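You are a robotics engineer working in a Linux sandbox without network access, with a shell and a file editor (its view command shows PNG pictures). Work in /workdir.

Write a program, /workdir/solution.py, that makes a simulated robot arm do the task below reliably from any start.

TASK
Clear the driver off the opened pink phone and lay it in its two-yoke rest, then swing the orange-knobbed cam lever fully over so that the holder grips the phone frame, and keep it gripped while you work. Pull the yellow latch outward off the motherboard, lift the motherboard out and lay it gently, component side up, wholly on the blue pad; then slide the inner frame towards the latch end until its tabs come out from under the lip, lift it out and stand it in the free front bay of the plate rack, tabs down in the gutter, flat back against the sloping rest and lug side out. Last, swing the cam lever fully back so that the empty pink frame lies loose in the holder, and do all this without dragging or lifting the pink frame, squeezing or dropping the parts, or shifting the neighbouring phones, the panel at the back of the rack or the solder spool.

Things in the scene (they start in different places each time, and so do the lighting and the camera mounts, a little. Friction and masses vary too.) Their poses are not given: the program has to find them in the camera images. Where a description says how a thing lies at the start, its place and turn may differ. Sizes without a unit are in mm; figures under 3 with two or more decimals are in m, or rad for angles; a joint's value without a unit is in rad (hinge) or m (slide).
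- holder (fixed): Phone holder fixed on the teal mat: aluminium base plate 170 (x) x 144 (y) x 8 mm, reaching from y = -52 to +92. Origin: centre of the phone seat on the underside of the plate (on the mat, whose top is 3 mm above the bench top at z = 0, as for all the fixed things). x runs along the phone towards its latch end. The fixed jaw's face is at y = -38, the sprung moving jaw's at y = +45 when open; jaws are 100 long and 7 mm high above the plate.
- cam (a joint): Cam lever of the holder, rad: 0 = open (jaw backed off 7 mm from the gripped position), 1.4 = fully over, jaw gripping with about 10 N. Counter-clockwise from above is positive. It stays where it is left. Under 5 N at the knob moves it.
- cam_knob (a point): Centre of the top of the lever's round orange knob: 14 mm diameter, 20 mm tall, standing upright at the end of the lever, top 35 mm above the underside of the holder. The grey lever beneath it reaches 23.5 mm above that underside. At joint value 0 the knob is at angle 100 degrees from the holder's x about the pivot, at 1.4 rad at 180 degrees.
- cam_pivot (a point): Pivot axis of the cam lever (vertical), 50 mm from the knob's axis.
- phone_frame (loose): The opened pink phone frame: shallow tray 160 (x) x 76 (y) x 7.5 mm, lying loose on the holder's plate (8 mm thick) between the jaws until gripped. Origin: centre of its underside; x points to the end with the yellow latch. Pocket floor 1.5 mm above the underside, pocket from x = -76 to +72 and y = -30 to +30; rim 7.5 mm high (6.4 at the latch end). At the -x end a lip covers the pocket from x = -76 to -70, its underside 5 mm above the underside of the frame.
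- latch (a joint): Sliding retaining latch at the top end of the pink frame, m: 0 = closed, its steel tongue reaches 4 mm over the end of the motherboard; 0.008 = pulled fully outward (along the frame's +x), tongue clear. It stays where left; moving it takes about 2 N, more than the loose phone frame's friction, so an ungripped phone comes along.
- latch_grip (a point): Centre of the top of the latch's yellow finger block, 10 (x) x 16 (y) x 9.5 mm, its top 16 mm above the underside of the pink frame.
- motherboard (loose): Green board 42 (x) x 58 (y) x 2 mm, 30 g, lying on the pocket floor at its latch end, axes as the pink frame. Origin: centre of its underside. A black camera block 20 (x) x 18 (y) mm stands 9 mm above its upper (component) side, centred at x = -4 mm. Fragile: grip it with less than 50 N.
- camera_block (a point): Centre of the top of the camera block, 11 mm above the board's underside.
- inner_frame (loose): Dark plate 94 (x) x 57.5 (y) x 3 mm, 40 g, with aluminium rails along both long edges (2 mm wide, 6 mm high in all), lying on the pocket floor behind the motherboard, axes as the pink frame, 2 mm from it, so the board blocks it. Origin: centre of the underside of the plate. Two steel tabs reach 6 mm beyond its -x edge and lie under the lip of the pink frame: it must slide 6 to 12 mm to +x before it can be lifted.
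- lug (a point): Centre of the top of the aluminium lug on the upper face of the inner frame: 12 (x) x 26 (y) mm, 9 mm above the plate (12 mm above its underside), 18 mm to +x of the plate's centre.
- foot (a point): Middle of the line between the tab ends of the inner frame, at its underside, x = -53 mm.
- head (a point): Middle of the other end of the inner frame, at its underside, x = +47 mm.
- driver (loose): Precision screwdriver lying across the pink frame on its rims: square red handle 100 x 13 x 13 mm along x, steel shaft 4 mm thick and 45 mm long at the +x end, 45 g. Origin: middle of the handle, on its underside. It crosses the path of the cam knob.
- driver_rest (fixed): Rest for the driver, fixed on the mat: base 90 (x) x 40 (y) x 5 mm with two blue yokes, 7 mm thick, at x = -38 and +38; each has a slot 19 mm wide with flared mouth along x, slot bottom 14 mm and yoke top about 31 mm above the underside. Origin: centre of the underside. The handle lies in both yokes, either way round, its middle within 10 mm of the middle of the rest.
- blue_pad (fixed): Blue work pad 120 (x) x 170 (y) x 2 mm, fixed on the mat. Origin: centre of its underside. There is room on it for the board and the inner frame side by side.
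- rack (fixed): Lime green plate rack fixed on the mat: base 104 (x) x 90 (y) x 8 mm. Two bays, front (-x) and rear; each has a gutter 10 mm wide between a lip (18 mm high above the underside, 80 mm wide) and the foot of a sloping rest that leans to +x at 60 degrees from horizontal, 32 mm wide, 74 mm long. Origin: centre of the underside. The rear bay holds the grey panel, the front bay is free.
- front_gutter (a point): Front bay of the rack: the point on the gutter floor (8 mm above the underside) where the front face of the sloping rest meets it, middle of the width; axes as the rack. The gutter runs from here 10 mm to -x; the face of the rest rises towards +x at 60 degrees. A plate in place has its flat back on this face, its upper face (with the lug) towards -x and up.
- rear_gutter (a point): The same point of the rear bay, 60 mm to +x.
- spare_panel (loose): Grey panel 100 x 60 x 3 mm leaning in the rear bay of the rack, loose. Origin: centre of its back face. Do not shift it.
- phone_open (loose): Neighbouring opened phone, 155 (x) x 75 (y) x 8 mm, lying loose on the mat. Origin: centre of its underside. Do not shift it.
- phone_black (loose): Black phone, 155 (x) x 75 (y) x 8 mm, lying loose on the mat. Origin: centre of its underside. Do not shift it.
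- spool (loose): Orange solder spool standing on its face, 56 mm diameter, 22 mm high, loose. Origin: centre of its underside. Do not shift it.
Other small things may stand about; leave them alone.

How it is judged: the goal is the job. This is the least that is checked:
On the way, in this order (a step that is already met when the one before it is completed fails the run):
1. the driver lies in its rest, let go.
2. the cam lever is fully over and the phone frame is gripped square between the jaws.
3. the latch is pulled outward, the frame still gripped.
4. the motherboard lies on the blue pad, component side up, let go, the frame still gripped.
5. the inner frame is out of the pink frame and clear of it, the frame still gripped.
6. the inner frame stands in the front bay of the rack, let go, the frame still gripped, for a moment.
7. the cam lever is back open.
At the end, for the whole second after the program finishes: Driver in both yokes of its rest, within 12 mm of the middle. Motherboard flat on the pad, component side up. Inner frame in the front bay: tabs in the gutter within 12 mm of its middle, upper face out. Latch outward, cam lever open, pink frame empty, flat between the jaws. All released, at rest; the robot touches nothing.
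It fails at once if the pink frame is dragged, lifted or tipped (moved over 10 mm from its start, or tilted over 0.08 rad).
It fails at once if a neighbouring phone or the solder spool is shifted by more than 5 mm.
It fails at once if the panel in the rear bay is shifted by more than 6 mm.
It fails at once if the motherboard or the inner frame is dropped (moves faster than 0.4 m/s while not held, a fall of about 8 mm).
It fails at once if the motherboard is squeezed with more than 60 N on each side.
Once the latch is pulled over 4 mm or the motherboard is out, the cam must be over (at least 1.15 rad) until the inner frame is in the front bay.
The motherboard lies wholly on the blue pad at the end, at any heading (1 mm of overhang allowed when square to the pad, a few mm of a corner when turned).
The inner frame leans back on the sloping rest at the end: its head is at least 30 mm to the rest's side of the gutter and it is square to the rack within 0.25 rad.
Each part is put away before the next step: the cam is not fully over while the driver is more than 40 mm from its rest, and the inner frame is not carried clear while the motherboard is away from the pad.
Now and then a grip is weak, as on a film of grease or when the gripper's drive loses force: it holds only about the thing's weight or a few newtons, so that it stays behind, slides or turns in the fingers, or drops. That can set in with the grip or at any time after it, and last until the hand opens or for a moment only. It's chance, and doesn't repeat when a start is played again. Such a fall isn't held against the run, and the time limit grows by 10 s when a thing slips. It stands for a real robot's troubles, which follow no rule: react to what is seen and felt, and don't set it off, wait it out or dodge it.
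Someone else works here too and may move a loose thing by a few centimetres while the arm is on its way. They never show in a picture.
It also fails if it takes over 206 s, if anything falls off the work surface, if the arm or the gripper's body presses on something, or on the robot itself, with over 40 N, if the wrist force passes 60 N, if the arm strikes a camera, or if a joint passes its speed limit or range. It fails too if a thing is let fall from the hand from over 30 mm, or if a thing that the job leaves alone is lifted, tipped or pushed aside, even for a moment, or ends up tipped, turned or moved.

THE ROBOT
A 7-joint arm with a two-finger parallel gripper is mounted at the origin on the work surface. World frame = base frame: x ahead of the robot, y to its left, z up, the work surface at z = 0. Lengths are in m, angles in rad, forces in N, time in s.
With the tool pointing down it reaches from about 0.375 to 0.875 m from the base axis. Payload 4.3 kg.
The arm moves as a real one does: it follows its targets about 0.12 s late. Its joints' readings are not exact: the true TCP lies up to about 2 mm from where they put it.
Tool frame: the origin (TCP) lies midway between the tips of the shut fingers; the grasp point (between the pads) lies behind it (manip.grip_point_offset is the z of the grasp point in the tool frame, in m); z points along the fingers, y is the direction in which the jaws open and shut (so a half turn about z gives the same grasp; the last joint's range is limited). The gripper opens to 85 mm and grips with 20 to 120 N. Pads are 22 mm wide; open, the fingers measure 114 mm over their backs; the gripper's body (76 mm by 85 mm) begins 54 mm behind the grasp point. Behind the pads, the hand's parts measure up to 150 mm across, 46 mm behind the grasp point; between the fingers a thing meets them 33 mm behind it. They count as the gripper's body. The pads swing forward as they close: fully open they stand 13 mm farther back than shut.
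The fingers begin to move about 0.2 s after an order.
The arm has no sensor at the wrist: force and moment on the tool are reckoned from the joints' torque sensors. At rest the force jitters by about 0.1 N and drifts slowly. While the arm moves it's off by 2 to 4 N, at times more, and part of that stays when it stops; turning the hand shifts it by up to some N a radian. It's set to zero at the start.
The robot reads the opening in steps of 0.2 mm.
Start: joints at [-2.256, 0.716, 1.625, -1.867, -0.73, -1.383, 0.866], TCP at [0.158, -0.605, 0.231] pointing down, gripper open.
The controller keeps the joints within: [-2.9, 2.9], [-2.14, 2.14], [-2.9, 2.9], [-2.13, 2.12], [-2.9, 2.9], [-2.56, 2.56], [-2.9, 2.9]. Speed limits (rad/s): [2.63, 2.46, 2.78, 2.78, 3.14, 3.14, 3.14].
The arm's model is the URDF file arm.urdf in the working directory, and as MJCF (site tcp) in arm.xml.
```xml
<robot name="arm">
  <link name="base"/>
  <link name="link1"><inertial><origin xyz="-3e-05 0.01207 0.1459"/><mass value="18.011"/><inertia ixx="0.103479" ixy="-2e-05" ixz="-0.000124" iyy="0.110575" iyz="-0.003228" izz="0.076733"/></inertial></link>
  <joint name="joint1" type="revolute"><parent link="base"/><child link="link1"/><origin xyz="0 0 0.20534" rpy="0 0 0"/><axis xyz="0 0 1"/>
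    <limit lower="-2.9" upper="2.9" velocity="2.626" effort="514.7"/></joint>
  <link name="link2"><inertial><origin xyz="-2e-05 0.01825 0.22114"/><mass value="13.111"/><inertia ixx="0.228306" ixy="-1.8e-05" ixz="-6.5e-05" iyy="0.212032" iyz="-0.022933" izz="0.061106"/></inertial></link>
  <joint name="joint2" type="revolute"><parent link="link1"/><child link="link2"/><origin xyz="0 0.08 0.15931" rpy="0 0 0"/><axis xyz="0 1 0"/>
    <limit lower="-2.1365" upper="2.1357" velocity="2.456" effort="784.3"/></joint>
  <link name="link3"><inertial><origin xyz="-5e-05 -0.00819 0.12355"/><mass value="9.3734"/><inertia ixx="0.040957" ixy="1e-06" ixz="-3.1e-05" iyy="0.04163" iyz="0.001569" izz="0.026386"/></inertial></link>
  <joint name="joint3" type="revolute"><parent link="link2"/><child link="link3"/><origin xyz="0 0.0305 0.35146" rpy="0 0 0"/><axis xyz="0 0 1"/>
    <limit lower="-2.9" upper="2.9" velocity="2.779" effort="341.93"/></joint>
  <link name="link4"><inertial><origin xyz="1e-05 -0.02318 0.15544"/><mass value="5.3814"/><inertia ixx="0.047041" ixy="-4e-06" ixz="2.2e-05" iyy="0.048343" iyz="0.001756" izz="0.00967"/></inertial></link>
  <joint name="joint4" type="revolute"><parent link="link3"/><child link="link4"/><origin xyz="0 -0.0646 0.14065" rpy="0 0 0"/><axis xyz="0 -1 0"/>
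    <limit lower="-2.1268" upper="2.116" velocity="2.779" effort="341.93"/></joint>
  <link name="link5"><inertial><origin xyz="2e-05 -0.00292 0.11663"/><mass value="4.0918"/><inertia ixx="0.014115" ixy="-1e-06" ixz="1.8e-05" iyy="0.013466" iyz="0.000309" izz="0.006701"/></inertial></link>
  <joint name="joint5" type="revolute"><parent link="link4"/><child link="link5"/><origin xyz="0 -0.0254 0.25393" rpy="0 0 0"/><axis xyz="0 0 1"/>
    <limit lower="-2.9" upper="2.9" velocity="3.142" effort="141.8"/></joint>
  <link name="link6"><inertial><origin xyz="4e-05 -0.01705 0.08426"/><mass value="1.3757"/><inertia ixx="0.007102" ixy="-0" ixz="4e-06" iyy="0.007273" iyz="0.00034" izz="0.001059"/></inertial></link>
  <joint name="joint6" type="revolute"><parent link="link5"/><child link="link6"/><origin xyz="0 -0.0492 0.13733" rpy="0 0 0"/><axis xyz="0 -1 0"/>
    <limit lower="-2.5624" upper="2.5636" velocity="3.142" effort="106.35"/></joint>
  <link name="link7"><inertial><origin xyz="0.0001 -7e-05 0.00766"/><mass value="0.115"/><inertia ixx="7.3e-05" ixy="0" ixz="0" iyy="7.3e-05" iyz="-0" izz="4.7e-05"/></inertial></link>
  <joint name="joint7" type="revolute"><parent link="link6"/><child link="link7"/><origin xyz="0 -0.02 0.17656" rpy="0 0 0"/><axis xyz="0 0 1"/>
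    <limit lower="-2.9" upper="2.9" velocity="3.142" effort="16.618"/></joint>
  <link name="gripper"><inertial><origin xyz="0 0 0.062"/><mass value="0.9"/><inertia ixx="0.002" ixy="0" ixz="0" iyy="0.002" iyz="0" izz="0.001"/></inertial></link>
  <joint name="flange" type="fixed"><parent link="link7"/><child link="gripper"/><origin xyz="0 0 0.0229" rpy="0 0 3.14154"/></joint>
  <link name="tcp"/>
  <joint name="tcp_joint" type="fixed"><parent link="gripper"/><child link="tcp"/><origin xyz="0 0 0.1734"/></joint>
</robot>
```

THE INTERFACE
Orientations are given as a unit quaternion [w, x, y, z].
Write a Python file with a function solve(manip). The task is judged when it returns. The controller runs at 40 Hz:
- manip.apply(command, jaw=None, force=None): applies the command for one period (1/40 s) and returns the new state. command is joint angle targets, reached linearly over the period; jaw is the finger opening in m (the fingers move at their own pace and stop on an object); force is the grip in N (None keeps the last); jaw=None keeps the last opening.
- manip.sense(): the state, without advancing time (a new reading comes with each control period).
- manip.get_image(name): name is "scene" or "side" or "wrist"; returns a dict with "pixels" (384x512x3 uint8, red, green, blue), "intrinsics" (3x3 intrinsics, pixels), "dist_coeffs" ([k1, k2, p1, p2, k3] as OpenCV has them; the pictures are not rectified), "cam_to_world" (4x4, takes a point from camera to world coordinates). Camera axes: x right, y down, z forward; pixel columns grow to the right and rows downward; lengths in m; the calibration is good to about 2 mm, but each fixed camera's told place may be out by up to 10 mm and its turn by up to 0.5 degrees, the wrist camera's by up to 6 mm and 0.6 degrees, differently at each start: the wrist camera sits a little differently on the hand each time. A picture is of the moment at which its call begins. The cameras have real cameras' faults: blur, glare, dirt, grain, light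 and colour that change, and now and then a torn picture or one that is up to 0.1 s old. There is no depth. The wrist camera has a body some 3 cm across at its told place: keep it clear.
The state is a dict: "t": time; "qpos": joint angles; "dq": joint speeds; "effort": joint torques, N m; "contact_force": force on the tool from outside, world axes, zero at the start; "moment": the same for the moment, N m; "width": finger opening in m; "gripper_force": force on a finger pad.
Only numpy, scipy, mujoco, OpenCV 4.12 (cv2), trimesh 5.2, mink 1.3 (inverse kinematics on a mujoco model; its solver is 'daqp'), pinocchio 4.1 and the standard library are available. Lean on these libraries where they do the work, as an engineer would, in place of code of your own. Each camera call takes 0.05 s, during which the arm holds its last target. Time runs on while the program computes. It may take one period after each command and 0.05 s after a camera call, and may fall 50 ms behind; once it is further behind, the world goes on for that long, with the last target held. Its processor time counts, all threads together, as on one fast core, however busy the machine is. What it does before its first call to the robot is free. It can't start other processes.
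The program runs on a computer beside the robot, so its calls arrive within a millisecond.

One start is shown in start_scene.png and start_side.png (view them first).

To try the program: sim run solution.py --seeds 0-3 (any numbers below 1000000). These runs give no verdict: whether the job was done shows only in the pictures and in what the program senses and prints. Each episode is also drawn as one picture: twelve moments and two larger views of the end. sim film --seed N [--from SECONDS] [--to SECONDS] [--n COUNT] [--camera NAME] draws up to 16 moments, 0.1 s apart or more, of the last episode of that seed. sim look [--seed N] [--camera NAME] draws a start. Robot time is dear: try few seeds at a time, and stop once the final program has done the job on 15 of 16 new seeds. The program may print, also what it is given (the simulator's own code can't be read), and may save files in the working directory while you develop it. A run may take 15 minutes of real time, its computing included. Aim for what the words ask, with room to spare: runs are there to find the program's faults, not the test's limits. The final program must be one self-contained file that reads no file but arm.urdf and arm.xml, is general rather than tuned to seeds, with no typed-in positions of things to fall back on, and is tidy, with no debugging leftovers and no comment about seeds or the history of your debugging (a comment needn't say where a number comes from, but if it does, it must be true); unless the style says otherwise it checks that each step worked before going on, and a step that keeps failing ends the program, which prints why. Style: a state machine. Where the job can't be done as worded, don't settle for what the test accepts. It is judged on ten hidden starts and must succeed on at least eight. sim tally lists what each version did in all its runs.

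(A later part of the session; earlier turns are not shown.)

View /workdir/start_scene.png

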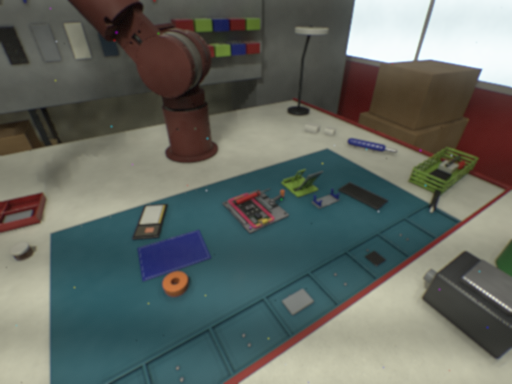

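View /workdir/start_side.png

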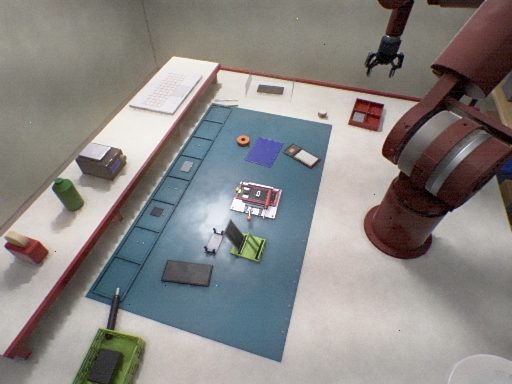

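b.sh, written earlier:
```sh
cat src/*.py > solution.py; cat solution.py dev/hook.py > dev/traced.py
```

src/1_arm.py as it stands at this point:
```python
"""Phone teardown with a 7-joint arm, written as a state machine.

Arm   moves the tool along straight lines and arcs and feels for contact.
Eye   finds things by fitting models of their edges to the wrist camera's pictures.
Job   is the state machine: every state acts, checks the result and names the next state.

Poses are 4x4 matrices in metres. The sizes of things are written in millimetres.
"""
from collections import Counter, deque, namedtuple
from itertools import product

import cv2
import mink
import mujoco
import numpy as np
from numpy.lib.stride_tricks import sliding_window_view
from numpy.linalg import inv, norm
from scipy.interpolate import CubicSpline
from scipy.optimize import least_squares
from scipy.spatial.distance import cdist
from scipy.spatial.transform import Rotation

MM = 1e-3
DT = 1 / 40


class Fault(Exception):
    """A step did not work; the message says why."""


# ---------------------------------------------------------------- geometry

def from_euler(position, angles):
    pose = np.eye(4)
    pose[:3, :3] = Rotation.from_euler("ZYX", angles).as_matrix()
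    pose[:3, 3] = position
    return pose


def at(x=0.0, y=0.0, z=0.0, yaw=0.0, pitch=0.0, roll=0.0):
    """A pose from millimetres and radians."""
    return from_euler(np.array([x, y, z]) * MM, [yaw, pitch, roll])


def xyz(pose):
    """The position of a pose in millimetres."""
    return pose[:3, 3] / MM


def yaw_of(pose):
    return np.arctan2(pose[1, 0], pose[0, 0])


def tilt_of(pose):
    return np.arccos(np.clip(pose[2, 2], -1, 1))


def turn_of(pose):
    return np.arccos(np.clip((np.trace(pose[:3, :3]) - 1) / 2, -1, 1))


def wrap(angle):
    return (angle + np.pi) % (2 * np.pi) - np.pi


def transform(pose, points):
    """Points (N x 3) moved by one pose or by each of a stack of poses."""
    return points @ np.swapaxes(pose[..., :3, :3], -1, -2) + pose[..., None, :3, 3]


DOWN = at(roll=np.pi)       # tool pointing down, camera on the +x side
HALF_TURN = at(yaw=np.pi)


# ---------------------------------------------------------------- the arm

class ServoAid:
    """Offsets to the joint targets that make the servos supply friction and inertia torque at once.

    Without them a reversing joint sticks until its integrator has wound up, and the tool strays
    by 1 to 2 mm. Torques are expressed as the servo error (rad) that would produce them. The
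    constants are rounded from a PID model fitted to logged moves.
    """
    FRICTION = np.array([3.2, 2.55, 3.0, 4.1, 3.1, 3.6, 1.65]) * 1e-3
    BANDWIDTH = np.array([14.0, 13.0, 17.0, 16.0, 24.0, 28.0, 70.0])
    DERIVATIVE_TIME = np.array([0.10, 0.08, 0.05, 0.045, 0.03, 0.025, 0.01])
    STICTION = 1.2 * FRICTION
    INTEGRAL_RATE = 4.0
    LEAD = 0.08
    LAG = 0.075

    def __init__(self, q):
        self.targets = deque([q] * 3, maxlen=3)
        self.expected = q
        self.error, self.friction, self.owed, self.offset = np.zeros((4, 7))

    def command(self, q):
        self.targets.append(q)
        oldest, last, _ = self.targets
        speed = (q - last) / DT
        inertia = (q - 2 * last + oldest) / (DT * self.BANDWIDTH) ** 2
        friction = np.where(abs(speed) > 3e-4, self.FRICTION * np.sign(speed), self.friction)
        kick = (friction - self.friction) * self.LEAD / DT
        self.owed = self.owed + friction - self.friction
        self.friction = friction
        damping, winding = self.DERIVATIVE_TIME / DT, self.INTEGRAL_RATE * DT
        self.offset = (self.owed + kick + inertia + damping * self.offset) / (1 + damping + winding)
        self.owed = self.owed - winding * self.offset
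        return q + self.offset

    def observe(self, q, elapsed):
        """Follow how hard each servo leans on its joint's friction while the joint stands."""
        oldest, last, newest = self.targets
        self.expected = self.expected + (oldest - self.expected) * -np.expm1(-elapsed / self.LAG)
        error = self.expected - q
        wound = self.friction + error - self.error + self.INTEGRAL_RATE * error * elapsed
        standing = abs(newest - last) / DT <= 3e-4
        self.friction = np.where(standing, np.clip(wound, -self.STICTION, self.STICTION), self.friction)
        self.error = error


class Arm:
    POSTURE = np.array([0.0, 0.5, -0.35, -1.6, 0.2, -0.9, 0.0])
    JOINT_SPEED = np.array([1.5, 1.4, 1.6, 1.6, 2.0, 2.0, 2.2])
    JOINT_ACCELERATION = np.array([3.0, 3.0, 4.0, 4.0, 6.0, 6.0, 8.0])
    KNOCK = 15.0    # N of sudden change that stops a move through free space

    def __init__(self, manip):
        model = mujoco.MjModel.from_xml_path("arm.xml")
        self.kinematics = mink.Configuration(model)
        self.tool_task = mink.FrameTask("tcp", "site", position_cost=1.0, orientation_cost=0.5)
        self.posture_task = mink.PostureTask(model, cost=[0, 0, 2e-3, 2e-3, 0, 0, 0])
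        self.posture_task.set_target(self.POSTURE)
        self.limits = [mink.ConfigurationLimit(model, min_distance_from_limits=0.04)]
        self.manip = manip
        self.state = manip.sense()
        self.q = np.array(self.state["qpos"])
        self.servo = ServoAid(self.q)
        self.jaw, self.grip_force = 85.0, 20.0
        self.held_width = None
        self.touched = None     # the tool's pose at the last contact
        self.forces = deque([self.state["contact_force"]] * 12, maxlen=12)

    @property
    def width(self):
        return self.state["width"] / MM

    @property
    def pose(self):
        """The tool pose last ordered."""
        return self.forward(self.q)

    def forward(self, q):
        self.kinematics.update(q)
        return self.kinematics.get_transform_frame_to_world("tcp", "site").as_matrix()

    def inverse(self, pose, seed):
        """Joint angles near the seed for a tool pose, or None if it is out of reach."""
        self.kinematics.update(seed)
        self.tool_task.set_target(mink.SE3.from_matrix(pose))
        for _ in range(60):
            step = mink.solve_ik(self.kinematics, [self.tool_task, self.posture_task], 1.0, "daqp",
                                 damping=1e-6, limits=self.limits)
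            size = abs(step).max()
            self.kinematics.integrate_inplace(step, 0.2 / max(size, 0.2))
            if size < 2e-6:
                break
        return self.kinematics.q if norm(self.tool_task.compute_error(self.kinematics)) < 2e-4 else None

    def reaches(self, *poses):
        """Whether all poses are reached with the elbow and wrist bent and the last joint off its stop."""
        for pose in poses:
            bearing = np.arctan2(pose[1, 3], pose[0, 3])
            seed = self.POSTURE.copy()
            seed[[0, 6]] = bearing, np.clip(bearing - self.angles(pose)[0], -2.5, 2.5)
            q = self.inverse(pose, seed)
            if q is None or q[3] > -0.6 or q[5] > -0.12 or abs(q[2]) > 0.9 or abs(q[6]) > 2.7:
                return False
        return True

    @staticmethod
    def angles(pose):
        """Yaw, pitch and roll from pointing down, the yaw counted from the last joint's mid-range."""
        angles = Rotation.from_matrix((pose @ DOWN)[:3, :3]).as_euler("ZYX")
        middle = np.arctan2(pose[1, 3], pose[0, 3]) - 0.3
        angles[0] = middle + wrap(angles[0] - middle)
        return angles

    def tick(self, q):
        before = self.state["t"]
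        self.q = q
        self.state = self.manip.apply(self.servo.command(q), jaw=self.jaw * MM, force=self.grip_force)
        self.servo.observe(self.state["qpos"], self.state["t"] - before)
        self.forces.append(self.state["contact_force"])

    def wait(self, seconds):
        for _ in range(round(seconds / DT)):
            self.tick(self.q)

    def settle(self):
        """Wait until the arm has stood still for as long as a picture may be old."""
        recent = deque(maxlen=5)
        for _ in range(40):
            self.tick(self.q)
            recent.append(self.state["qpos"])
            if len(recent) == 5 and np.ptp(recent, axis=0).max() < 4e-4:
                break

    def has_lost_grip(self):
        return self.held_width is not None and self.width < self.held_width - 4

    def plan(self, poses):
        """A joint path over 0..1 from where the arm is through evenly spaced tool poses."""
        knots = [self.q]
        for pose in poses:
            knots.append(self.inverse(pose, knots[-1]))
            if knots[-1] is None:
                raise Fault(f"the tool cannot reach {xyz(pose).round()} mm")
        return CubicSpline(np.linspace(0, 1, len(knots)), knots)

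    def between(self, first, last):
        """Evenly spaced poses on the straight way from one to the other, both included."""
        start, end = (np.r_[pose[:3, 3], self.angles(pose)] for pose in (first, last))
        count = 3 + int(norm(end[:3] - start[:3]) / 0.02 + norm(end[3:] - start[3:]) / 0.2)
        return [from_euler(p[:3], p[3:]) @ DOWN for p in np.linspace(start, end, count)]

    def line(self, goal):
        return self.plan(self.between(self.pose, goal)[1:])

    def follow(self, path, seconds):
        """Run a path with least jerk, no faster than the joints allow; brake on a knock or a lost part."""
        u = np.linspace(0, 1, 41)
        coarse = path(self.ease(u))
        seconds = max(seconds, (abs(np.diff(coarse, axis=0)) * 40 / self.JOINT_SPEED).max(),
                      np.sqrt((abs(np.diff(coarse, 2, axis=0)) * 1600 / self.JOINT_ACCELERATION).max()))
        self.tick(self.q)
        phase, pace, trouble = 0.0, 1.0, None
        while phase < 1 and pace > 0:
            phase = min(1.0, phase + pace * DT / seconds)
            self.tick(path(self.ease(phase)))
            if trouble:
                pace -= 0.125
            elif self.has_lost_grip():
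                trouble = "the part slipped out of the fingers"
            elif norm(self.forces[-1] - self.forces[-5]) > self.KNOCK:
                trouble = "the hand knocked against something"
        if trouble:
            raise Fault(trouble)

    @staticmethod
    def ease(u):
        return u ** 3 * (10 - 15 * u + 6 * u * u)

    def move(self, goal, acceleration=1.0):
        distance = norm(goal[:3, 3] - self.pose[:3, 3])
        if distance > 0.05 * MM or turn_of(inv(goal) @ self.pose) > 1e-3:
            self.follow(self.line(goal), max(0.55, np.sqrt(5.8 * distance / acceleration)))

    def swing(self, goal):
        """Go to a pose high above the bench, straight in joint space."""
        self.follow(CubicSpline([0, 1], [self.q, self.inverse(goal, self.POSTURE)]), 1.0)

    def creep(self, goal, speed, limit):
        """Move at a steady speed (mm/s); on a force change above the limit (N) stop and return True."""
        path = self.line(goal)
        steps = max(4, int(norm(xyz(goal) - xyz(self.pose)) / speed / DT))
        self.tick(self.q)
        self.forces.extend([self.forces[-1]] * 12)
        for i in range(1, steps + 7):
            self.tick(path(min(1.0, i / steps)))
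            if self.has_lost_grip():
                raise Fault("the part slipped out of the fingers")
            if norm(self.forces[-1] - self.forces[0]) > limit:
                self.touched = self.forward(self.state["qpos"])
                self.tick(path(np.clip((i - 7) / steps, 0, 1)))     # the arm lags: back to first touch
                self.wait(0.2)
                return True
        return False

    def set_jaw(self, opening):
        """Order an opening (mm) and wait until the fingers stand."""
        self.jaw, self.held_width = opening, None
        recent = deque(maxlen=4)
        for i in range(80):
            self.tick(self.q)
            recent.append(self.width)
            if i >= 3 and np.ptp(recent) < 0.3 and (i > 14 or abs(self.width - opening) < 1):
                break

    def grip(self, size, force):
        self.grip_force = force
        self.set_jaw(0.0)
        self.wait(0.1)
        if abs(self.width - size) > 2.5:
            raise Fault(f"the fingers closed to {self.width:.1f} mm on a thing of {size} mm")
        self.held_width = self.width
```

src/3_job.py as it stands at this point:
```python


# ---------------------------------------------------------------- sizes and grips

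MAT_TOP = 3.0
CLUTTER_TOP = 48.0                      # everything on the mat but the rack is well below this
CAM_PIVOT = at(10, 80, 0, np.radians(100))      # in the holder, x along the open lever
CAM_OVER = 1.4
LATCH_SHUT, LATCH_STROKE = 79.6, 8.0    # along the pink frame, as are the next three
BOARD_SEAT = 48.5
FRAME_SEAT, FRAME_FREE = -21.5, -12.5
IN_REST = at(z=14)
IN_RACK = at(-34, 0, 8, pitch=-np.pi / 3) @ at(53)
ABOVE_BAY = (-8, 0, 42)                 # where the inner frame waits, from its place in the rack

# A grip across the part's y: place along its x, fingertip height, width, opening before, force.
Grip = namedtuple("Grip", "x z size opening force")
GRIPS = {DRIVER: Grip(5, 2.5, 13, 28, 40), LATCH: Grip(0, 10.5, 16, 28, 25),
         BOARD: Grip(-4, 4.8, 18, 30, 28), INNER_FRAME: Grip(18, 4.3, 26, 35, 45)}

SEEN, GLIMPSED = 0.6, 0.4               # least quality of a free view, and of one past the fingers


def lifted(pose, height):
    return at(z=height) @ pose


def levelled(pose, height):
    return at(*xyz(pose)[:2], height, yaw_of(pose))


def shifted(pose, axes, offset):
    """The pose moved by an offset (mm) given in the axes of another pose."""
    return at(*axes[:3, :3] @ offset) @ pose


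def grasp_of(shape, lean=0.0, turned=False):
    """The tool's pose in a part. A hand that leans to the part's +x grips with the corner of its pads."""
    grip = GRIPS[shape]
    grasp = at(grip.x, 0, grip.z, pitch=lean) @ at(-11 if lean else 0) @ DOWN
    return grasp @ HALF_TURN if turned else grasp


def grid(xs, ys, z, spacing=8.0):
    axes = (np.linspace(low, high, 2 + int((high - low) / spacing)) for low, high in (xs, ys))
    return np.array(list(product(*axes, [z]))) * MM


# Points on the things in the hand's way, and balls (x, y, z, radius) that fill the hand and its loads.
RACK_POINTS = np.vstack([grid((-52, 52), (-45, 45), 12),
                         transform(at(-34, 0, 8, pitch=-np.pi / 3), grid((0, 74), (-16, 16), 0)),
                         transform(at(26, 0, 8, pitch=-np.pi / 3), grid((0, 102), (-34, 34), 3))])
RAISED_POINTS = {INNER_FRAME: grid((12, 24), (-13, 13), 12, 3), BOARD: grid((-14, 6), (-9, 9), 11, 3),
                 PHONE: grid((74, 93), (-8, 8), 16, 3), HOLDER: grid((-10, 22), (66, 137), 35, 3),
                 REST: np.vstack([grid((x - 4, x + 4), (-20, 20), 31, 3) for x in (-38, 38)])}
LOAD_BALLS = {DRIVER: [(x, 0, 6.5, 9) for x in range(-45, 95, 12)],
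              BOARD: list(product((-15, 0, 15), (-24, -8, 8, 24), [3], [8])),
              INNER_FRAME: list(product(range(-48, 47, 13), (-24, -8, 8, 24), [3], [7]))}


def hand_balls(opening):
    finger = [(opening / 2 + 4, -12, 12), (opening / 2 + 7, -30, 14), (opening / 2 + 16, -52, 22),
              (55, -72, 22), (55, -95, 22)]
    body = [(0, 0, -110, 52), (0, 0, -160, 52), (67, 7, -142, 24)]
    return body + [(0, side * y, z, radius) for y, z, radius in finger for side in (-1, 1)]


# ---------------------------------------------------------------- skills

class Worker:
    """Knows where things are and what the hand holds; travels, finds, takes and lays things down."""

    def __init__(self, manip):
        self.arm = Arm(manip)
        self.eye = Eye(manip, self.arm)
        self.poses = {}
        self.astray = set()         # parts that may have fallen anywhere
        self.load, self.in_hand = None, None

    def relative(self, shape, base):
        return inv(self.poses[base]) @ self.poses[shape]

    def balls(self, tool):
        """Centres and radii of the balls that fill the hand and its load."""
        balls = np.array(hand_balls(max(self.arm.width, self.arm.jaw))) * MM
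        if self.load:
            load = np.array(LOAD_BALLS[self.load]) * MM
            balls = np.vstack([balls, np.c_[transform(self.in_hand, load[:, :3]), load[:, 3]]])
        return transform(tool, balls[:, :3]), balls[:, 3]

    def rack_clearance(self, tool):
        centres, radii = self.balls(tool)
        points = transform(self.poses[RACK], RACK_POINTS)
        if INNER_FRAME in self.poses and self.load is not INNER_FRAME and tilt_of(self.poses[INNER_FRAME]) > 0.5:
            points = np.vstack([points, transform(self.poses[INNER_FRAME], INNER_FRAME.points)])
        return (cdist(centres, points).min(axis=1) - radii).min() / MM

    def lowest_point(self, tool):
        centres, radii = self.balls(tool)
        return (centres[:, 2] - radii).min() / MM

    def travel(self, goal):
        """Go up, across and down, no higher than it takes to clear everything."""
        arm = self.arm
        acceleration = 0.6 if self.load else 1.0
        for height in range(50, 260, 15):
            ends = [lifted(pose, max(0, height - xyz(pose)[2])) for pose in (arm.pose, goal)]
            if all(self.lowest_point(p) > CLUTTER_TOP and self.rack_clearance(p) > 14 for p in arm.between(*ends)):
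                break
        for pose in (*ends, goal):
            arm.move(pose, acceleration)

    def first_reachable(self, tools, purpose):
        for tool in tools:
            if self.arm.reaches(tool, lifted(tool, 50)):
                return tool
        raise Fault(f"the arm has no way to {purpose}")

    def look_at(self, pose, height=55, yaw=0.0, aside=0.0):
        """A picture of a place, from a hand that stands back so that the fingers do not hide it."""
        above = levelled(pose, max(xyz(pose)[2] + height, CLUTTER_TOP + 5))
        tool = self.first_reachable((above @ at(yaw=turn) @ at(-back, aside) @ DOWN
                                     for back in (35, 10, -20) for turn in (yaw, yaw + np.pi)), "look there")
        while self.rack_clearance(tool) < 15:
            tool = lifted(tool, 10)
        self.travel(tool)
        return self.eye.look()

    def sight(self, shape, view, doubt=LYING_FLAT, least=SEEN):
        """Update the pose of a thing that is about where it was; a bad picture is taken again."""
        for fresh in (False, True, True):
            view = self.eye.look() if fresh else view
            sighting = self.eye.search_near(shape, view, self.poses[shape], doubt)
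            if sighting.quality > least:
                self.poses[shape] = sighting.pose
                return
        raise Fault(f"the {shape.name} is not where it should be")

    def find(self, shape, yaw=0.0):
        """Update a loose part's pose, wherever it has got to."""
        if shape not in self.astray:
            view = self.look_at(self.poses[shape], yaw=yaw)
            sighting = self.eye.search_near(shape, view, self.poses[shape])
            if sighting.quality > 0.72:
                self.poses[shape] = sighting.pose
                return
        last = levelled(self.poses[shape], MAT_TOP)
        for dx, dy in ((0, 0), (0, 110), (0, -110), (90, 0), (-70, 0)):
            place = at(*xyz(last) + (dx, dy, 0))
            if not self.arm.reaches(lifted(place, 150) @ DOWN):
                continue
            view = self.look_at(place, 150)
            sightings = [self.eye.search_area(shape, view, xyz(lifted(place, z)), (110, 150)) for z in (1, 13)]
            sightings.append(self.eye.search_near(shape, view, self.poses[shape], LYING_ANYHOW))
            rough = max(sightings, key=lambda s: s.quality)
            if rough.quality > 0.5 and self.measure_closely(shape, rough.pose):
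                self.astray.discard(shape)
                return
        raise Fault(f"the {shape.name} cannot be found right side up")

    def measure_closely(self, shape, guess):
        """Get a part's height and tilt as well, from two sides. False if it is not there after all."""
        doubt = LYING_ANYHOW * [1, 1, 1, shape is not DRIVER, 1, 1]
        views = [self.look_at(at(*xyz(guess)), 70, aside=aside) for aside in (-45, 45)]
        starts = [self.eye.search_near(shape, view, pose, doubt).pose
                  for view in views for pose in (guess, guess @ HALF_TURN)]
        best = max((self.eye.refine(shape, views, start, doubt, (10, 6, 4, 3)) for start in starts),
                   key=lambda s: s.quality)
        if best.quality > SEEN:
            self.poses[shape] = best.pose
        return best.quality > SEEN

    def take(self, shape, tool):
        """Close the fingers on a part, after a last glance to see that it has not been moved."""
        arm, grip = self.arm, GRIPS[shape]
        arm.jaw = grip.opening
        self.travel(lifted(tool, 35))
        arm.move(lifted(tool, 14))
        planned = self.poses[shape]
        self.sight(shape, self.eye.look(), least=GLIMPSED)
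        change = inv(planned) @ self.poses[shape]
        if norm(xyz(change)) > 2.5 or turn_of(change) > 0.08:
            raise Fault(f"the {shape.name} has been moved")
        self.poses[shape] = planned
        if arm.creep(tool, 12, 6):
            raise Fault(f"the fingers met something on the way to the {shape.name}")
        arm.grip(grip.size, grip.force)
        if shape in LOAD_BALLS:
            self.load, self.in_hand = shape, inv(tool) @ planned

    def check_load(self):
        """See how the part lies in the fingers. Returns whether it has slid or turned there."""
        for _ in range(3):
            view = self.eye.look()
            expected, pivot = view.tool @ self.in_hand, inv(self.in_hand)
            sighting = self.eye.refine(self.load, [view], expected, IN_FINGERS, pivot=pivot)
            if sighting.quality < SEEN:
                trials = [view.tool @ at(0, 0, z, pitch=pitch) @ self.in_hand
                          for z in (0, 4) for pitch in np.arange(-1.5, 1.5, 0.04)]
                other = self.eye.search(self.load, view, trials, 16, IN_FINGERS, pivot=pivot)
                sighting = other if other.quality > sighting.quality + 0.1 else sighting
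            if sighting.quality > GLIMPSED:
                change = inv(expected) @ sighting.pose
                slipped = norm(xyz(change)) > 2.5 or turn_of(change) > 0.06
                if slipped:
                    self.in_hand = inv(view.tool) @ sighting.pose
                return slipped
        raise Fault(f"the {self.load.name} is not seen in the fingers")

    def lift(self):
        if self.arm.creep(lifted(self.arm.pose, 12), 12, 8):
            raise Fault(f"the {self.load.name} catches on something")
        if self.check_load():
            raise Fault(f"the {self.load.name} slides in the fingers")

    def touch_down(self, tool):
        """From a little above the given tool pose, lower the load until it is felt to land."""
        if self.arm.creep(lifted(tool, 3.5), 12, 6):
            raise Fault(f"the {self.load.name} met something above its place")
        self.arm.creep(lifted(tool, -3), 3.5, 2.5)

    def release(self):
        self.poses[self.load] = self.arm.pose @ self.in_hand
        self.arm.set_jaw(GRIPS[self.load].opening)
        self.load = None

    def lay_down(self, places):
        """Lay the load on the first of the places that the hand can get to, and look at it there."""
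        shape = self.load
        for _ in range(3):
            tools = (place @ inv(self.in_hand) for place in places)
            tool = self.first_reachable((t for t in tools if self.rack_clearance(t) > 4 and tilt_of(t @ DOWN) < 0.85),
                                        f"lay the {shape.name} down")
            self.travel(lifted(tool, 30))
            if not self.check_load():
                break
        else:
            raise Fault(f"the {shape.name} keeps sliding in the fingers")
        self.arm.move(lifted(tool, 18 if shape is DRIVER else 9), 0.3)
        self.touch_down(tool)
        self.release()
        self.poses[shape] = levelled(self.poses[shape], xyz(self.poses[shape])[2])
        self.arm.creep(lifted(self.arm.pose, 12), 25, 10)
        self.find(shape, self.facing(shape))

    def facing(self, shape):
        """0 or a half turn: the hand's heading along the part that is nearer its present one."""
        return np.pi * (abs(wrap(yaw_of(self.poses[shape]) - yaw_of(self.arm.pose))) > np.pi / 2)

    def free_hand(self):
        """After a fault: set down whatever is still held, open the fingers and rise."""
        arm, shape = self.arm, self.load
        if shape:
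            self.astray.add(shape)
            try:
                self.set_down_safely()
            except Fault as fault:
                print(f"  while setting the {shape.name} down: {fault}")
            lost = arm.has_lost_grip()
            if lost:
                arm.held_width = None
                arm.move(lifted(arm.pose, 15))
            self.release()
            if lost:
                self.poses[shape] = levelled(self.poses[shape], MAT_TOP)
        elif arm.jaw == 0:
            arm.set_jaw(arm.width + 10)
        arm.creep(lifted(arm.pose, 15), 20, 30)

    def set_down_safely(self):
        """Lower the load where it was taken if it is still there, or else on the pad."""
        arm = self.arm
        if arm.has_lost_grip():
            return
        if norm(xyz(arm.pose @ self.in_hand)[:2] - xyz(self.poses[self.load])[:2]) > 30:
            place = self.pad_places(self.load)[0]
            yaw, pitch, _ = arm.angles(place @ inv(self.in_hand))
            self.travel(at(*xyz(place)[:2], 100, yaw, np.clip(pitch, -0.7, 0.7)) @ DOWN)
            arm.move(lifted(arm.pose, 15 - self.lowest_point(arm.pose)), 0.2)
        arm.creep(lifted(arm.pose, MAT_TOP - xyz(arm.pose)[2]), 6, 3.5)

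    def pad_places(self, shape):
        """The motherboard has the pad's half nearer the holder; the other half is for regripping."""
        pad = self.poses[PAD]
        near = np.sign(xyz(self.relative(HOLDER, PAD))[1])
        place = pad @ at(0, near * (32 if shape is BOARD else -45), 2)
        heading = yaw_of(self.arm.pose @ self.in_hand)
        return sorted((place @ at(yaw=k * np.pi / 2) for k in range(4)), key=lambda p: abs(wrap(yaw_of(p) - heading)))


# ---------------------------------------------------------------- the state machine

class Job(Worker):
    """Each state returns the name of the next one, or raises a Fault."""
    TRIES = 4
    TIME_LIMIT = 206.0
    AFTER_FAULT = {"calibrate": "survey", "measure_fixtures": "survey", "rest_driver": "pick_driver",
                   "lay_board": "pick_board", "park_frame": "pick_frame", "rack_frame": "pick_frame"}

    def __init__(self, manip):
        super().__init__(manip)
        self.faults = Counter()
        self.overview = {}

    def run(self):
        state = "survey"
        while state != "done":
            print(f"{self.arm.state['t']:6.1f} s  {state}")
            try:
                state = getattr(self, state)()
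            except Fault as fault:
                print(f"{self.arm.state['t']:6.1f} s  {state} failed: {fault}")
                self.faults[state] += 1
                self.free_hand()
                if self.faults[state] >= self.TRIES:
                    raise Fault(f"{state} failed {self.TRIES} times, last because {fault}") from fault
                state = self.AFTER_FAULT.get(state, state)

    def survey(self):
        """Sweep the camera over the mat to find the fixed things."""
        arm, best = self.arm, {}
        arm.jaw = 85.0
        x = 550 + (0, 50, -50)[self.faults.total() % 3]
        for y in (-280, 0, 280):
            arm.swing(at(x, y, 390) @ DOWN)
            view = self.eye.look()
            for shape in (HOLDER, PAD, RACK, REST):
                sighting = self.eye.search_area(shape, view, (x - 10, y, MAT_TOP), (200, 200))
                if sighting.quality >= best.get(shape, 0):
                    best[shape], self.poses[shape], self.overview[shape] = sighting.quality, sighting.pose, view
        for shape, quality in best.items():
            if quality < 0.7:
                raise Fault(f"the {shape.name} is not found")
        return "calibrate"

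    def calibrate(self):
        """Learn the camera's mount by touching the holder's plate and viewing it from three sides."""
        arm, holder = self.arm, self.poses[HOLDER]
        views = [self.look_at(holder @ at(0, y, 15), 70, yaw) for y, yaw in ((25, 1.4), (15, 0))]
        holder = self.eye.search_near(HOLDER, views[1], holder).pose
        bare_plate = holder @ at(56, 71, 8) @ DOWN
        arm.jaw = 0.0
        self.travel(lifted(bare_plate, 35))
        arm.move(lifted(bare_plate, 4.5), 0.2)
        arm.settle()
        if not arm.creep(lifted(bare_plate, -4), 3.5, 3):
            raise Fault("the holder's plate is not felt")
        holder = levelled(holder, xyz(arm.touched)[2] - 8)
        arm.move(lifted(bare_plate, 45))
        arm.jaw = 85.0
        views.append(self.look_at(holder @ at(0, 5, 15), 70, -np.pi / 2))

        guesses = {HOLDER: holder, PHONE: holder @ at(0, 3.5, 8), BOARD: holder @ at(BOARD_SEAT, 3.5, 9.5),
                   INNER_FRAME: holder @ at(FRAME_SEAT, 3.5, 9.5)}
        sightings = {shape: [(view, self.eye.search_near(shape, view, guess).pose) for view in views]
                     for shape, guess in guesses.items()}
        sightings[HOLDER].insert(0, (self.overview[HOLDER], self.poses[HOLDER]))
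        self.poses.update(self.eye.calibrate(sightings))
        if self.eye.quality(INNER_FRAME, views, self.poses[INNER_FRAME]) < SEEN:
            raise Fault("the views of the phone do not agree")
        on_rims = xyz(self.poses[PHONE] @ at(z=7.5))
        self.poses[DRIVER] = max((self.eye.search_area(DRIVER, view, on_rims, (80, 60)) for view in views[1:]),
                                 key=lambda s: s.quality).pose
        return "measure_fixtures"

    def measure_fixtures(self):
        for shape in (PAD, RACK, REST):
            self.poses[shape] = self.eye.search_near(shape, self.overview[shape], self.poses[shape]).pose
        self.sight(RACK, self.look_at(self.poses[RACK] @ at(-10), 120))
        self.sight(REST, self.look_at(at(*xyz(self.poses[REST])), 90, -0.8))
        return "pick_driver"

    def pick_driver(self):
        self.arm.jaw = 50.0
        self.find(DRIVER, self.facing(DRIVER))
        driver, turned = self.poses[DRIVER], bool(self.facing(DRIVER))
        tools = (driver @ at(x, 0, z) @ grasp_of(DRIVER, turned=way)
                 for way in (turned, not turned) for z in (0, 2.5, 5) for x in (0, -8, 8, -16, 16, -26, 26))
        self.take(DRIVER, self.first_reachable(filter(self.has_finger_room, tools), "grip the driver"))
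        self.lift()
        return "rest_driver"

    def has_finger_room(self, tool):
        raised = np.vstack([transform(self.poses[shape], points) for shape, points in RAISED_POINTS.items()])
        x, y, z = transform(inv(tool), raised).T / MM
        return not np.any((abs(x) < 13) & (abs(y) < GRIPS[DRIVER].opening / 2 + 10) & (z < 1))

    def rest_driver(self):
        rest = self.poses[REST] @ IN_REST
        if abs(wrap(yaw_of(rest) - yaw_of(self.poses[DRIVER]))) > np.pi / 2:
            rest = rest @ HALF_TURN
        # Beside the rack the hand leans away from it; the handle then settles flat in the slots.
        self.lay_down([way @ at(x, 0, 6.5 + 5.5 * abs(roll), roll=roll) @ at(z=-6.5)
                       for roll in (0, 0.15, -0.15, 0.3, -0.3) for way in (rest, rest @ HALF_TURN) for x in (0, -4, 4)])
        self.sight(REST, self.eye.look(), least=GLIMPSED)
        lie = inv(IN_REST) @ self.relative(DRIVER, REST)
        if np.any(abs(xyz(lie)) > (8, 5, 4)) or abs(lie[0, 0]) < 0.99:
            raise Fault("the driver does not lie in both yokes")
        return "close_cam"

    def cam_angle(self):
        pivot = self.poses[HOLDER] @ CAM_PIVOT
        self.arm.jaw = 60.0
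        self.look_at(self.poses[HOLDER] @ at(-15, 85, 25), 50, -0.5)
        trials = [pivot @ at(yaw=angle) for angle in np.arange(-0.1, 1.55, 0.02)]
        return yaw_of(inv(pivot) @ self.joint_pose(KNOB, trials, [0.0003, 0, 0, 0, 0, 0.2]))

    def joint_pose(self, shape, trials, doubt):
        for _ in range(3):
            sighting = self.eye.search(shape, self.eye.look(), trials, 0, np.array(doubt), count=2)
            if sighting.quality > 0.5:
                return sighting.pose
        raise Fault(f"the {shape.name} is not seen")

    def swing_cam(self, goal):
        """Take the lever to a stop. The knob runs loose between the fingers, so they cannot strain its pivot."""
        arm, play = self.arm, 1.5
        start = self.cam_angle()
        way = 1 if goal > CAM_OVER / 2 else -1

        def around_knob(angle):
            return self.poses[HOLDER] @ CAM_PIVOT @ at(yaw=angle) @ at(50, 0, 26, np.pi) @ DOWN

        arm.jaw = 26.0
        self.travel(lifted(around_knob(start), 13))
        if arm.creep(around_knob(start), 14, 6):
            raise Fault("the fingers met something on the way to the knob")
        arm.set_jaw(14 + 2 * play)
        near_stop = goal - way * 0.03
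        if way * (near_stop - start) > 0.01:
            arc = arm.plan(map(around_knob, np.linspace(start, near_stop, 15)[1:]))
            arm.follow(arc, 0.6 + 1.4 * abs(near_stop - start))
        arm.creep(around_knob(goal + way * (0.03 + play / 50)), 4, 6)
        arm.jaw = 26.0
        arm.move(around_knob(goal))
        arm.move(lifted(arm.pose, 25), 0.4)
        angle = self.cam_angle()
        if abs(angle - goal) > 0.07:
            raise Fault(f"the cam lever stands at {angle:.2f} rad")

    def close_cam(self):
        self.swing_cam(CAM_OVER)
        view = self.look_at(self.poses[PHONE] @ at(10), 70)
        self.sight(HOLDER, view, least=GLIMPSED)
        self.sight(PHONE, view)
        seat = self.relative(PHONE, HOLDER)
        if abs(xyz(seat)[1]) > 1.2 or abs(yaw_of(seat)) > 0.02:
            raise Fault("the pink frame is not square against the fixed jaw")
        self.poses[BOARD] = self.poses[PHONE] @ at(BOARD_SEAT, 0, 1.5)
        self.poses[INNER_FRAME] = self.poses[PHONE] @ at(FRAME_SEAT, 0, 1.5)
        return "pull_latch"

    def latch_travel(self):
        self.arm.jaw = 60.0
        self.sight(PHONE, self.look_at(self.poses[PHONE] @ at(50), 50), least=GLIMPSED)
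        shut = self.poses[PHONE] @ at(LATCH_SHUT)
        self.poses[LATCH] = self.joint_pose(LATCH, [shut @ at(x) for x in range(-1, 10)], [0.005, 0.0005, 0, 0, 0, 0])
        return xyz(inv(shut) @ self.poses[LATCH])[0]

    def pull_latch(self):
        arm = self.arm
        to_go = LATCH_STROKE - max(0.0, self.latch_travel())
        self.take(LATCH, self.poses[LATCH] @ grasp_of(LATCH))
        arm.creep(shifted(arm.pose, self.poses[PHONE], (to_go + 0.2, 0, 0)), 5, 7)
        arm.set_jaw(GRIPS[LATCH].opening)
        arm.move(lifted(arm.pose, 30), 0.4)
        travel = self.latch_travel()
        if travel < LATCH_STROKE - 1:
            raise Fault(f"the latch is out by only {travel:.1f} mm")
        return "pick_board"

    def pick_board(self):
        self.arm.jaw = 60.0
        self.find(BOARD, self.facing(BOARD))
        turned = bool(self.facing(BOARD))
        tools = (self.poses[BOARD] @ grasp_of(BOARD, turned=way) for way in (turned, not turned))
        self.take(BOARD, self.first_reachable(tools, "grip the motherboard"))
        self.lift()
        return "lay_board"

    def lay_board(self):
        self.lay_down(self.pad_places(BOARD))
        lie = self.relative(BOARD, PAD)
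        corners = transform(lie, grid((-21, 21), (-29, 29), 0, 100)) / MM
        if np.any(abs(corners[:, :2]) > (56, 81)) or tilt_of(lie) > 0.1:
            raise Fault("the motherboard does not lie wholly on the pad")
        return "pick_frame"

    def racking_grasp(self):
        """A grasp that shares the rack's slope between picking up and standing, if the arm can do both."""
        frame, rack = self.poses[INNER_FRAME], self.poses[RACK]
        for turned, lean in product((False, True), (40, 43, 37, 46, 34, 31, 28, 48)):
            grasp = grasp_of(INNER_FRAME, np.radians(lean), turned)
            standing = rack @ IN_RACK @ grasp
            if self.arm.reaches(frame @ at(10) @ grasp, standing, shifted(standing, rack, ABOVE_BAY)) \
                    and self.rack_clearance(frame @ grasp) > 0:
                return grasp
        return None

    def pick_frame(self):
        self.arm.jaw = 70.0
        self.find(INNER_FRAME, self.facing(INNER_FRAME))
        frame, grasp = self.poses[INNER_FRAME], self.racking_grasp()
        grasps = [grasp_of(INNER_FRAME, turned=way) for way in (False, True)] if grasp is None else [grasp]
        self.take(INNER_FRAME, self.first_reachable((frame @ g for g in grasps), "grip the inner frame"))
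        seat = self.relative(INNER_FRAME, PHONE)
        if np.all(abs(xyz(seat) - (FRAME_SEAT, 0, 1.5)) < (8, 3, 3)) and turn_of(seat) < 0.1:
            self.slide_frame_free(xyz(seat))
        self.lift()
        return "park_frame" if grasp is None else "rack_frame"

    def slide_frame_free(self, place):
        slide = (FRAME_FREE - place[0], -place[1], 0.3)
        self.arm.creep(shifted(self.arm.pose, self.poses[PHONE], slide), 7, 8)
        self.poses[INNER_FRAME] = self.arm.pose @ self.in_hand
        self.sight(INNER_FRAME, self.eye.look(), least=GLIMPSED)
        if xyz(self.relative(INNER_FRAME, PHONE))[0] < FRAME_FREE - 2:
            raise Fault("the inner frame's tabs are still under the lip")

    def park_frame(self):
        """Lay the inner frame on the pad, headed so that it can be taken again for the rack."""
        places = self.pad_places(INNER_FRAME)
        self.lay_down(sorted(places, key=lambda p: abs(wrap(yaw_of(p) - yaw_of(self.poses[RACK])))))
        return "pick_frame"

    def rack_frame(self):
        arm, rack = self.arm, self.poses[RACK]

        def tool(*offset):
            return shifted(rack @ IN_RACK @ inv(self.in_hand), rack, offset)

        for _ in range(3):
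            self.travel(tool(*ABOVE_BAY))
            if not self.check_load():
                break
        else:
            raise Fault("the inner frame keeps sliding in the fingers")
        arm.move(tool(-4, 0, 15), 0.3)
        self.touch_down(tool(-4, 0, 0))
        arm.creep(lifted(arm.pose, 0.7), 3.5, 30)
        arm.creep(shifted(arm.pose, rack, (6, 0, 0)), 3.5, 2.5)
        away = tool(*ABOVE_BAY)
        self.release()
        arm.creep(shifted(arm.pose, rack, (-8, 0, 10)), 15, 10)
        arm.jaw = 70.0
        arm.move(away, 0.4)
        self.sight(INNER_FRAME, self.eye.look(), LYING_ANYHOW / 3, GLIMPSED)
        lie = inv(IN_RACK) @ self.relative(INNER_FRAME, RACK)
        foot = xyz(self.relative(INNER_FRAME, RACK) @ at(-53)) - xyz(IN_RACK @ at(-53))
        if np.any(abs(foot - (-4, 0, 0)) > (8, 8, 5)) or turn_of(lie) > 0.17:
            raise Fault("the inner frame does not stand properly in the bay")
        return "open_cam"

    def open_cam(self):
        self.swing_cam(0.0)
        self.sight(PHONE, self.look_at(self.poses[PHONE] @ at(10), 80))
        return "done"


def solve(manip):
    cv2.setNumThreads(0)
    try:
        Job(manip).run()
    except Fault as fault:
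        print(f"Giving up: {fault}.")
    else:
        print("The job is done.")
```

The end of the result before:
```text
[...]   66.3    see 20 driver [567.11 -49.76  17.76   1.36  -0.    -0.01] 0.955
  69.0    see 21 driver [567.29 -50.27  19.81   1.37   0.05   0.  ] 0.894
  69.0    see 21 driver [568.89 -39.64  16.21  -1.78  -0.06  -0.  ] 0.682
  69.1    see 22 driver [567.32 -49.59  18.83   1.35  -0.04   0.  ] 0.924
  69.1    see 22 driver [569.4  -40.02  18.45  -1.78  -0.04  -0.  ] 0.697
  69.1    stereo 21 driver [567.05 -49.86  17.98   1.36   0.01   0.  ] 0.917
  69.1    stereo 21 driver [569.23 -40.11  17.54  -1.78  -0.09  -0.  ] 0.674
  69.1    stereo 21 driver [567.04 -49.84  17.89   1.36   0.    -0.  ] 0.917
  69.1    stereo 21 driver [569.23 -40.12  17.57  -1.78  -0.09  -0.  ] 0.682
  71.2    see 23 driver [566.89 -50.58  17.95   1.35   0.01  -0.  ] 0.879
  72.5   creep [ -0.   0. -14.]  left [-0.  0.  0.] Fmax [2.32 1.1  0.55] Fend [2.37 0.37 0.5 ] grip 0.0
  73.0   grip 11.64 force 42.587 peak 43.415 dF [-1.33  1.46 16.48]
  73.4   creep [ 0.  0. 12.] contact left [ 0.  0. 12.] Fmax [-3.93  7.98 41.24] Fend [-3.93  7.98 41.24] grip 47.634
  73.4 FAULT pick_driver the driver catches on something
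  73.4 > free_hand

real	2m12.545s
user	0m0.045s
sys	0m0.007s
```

```bash
cd /workdir; cat > dev/ed.py <<'E'
def edit(f,*ps):
    s=open(f).read()
    for a,b in ps:
        assert a in s,a
        s=s.replace(a,b)
    open(f,'w').write(s)
def between(f,a,b,new):
    s=open(f).read();i=s.index(a);j=s.index(b,i+1);open(f,'w').write(s[:i]+new+s[j:])
A,V,J='src/1_arm.py','src/2_eye.py','src/3_job.py'
E
python - <<'E'
exec(open('dev/ed.py').read())
between(A,"    def creep(","    def set_jaw(",'''    def creep(self, goal, speed, limit):
        """Move at a steady speed (mm/s); if the resistance jumps by the limit (N), stop and return True."""
        path = self.line(goal)
        way = xyz(goal) - xyz(self.pose)
        length = max(norm(way), 0.01)
        steps = max(4, int(length / speed / DT))
        self.tick(self.q)
        self.forces.extend([self.forces[-1]] * 12)
        for i in range(1, steps + 7):
            self.tick(path(min(1.0, i / steps)))
            if self.has_lost_grip():
                raise Fault("the part slipped out of the fingers")
            earlier, now = ((self.free_force - self.forces[k]) @ way / length for k in (0, -1))
            if now - max(earlier, -2.0) > limit or now > limit + 6:
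                self.touched = self.forward(self.state["qpos"])
                first_touch = min(1.0, (i - 7) / steps)     # the arm and its force reading lag
                self.tick(path(max(0.0, first_touch - 0.3 / length)))
                self.wait(0.25)
                return True
        return False

''')
edit(A,("            elif norm(self.forces[-1] - self.forces[-5]) > self.KNOCK:","            elif self.has_knocked():"),
("        if trouble:\n            raise Fault(trouble)\n","        if trouble:\n            raise Fault(trouble)\n        self.free_force = np.mean(self.forces, axis=0)\n"),
("    def plan(",'''    def has_knocked(self):
        earlier, now = self.forces[-5] - self.free_force, self.forces[-1] - self.free_force
        return norm(now - earlier) > self.KNOCK and norm(now) > norm(earlier)

    def plan('''),
('''        self.forces = deque([self.state["contact_force"]] * 12, maxlen=12)''','''        self.free_force = self.state["contact_force"]       # the reading when last free of contact
        self.forces = deque([self.free_force] * 12, maxlen=12)'''))
edit(J,("        slide = (FRAME_FREE - place[0], -place[1], 0.3)\n","        self.arm.creep(lifted(self.arm.pose, 0.7), 3.5, 8)      # squeezing presses the plate on the floor\n        slide = (FRAME_FREE - place[0], -place[1], 0)\n"),
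("Grip(5, 2.5, 13, 28, 40)","Grip(5, 2.5, 13, 28, 30)"),("26, 35, 45)","26, 35, 40)"),("18, 30, 28)","18, 30, 25)"))
E
cat > r.sh <<'E'
# usage: r.sh seeds [program]
sh b.sh; sim run ${2:-dev/traced.py} --seeds $1 > out.txt
python - <<'P'
import re,os
t=open('out.txt').read()
for s,g in re.findall(r'seed (\d+): (?:.*\n){1,6}?\s+tag (\d+)',t):
    for a,b in [(f'log_{g}.txt',f'log_{s}.txt'),(f'run_{g}.pkl',f'run_{s}.pkl')]:
        if os.path.exists('data/'+a):os.replace('data/'+a,'data/'+b)
P
grep -vE " s  [a-z_]+$|printed:|tag |drawn" out.txt | sed 's/(forces smoothed.*limit)//'
E
rm data/log_* data/run_*; sh r.sh 0; sed -n '/> calibrate/,$p' data/log_0.txt
```

```text
seed 0: ran (61.31 s, 2.81 s of it while the program computed)
  peaks : {'wrist_N': 15.22, 'joint_speed': 0.69}
      52.1 s  close_cam failed: the cam knob is not seen
      54.4 s  close_cam failed: the cam knob is not seen
      56.7 s  close_cam failed: the cam knob is not seen
      59.0 s  close_cam failed: the cam knob is not seen
    Giving up: close_cam failed 4 times, last because the cam knob is not seen.
1 run
   7.2 > calibrate
  11.3    see 4 holder [599.56 -72.73   2.98  -0.19   0.     0.  ] 0.941
  15.8   creep [ 0.  -0.  -8.5] contact left [ 0.01 -0.   -3.81] Fmax [-3.03 -1.65 18.22] Fend [-2.2  -2.63  3.33] grip 1.653
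  18.2    see 3 holder [603.6  -76.14   2.15  -0.19   0.     0.  ] 0.849
  18.2    see 4 holder [599.44 -72.7    2.27  -0.19   0.     0.  ] 0.951
  18.3    see 5 holder [602.72 -67.58   2.18  -0.19   0.     0.  ] 0.85
  18.3    see 3 pink frame [605.92 -72.    10.25  -0.18   0.     0.  ] 0.917
  18.3    see 4 pink frame [601.9  -68.52  10.14  -0.18   0.     0.  ] 0.871
  18.3    see 5 pink frame [605.05 -63.59  10.19  -0.18   0.     0.  ] 0.927
  18.3    see 3 motherboard [653.49 -80.67  11.7   -0.18   0.     0.  ] 1.0
  18.3    see 4 motherboard [649.08 -77.24  11.7   -0.18   0.     0.  ] 1.0
  18.3    see 5 motherboard [652.21 -72.1   11.74  -0.18   0.     0.  ] 1.0
  18.3    see 3 inner frame [584.85 -68.68  11.72  -0.18   0.     0.  ] 0.966
  18.3    see 4 inner frame [580.39 -65.18  11.7   -0.18   0.     0.  ] 0.966
  18.3    see 5 inner frame [583.3  -60.04  11.69  -0.18   0.     0.  ] 0.957
  18.7    see 4 driver [565.77 -48.99  17.59   1.36   0.     0.  ] 0.788
  19.0    see 5 driver [565.94 -49.04  17.59   1.36   0.     0.  ] 0.939
  19.0 < calibrate measure_fixtures
  19.0 mount [ 4.25  2.87  1.24 -0.01 -0.01 -0.  ] holder [603.5  -71.94   2.21  -0.19   0.     0.  ]
  19.0 RES calibrate [1.36 4.63 7.89 0.01 0.   0.  ]
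  19.0 > measure_fixtures
  19.1    see 0 blue pad [ 456.3  -334.78    3.01    0.04    0.      0.  ] 1.0
  19.1    see 2 rack [530.42 310.81   3.     0.19   0.     0.  ] 1.0
  19.1    see 0 driver rest [ 609.52 -345.33    2.99    1.57    0.      0.  ] 1.0
  21.3    see 6 rack [531.35 311.76   3.01   0.19   0.     0.  ] 0.925
  23.7    see 7 driver rest [ 609.34 -345.34    2.99    1.56    0.      0.  ] 0.926
  23.7 < measure_fixtures pick_driver
  23.7 > pick_driver
  26.2    see 8 driver [566.47 -49.16  17.6    1.36   0.     0.  ] 0.955
  27.7    see 9 driver [566.87 -48.85  17.59   1.35   0.     0.  ] 0.871
  29.0   creep [ -0.   0. -14.]  left [-0.  0.  0.] Fmax [-0.26  1.3  -0.21] Fend [-0.3   0.34  0.57] grip 0.0
  29.5   grip 12.028 force 32.985 peak 33.172 dF [-1.15  1.2  12.92]
  30.7   creep [ 0.  0. 12.]  left [-0.  0.  0.] Fmax [  1.83  -1.06 -14.19] Fend [  1.97  -1.55 -13.4 ] grip 31.373
  30.8    inhand 10 driver [ 0.42 -0.23  0.48 -0.    0.01 -0.  ] 0.716
  30.8 < pick_driver rest_driver
  30.8 > rest_driver
  34.1    inhand 11 driver [ 0.82 -0.31 -0.21 -0.    0.01 -0.  ] 0.731
  36.0   creep [  0.   -0.  -14.5]  left [ 0. -0.  0.] Fmax [-1.54 -1.91 -1.84] Fend [-0.77 -1.82 -0.43] grip 31.363
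  37.6   creep [ 0.  -0.  -6.5] contact left [ 0.01 -0.   -3.02] Fmax [-0.44  1.    8.58] Fend [ 0.58 -0.36 -0.26] grip 31.402
  38.7   creep [ 0.  0. 12.]  left [ 0. -0.  0.] Fmax [ 1.7  -1.   -1.09] Fend [ 0.28  0.77 -1.83] grip 0.0
  40.2    see 12 driver [ 609.81 -345.26   17.01    1.56    0.      0.  ] 0.97
  40.4    see 13 driver rest [ 609.3  -345.36    2.99    1.56    0.      0.  ] 0.715
  40.4 < rest_driver close_cam
  40.4 RES rest_driver [ 0.1  -0.5   0.02 -0.    0.    0.  ]
  40.4 > close_cam
  40.4 > cam_angle
  42.4    see 15 cam knob [628.73   4.81   2.21   1.64   0.     0.  ] 0.786
  42.4 < cam_angle 0.089
  44.9   creep [  0.   0. -13.]  left [0. 0. 0.] Fmax [ 0.47 -1.55 -0.37] Fend [ 0.28 -1.1  -0.46] grip 0.0
  49.2   creep [-0.78 -4.43 -0.  ] contact left [-0.12 -0.7  -0.  ] Fmax [-1.01  7.01 -1.  ] Fend [-1.01  7.01 -1.  ] grip 4.806
  50.4 > cam_angle
  51.7    see 17 cam knob [628.79   4.62   2.21   2.94   0.     0.  ] 0.429
  52.0    see 18 cam knob [628.79   4.63   2.21   2.94   0.     0.  ] 0.429
  52.2    see 19 cam knob [628.79   4.63   2.21   2.94   0.     0.  ] 0.429
  52.2 FAULT cam_angle the cam knob is not seen
  52.2 FAULT close_cam the cam knob is not seen
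  52.2 > free_hand
  53.1   creep [ 0.  0. 15.]  left [0. 0. 0.] Fmax [ 1.56 -0.85 -0.55] Fend [0.97 0.1  0.62] grip 0.0
  53.1 < free_hand None
  53.1 > close_cam
  53.1 > cam_angle
  54.1    see 21 cam knob [628.78   4.63   2.21   2.94   0.     0.  ] 0.429
  54.3    see 22 cam knob [628.8    4.62   2.21   2.94   0.     0.  ] 0.429
  54.5    see 23 cam knob [628.8    4.62   2.21   2.94   0.     0.  ] 0.429
  54.5 FAULT cam_angle the cam knob is not seen
  54.5 FAULT close_cam the cam knob is not seen
  54.5 > free_hand
  55.4   creep [ 0.  0. 15.]  left [0. 0. 0.] Fmax [ 0.46  2.76 -0.34] Fend [ 0.46  2.76 -0.34] grip 0.0
  55.4 < free_hand None
  55.4 > close_cam
  55.4 > cam_angle
  56.4    see 25 cam knob [628.81   4.62   2.21   2.94   0.     0.  ] 0.464
  56.6    see 26 cam knob [628.8    4.62   2.21   2.94   0.     0.  ] 0.464
  56.8    see 27 cam knob [628.79   4.62   2.21   2.94   0.     0.  ] 0.429
  56.8 FAULT cam_angle the cam knob is not seen
  56.8 FAULT close_cam the cam knob is not seen
  56.8 > free_hand
  57.7   creep [ 0.  0. 15.]  left [0. 0. 0.] Fmax [1.18 0.88 1.04] Fend [ 0.38 -0.1   0.66] grip 0.0
  57.7 < free_hand None
  57.7 > close_cam
  57.7 > cam_angle
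  58.7    see 29 cam knob [628.78   4.63   2.21   2.94   0.     0.  ] 0.429
  58.9    see 30 cam knob [628.79   4.62   2.21   2.94   0.     0.  ] 0.429
  59.1    see 31 cam knob [628.78   4.63   2.21   2.94   0.     0.  ] 0.429
  59.1 FAULT cam_angle the cam knob is not seen
  59.1 FAULT close_cam the cam knob is not seen
  59.1 > free_hand
  60.0   creep [ 0.  0. 15.]  left [0. 0. 0.] Fmax [ 2.34 -0.47 -1.87] Fend [ 2.34 -0.47 -1.87] grip 0.0
  60.0 < free_hand None
```

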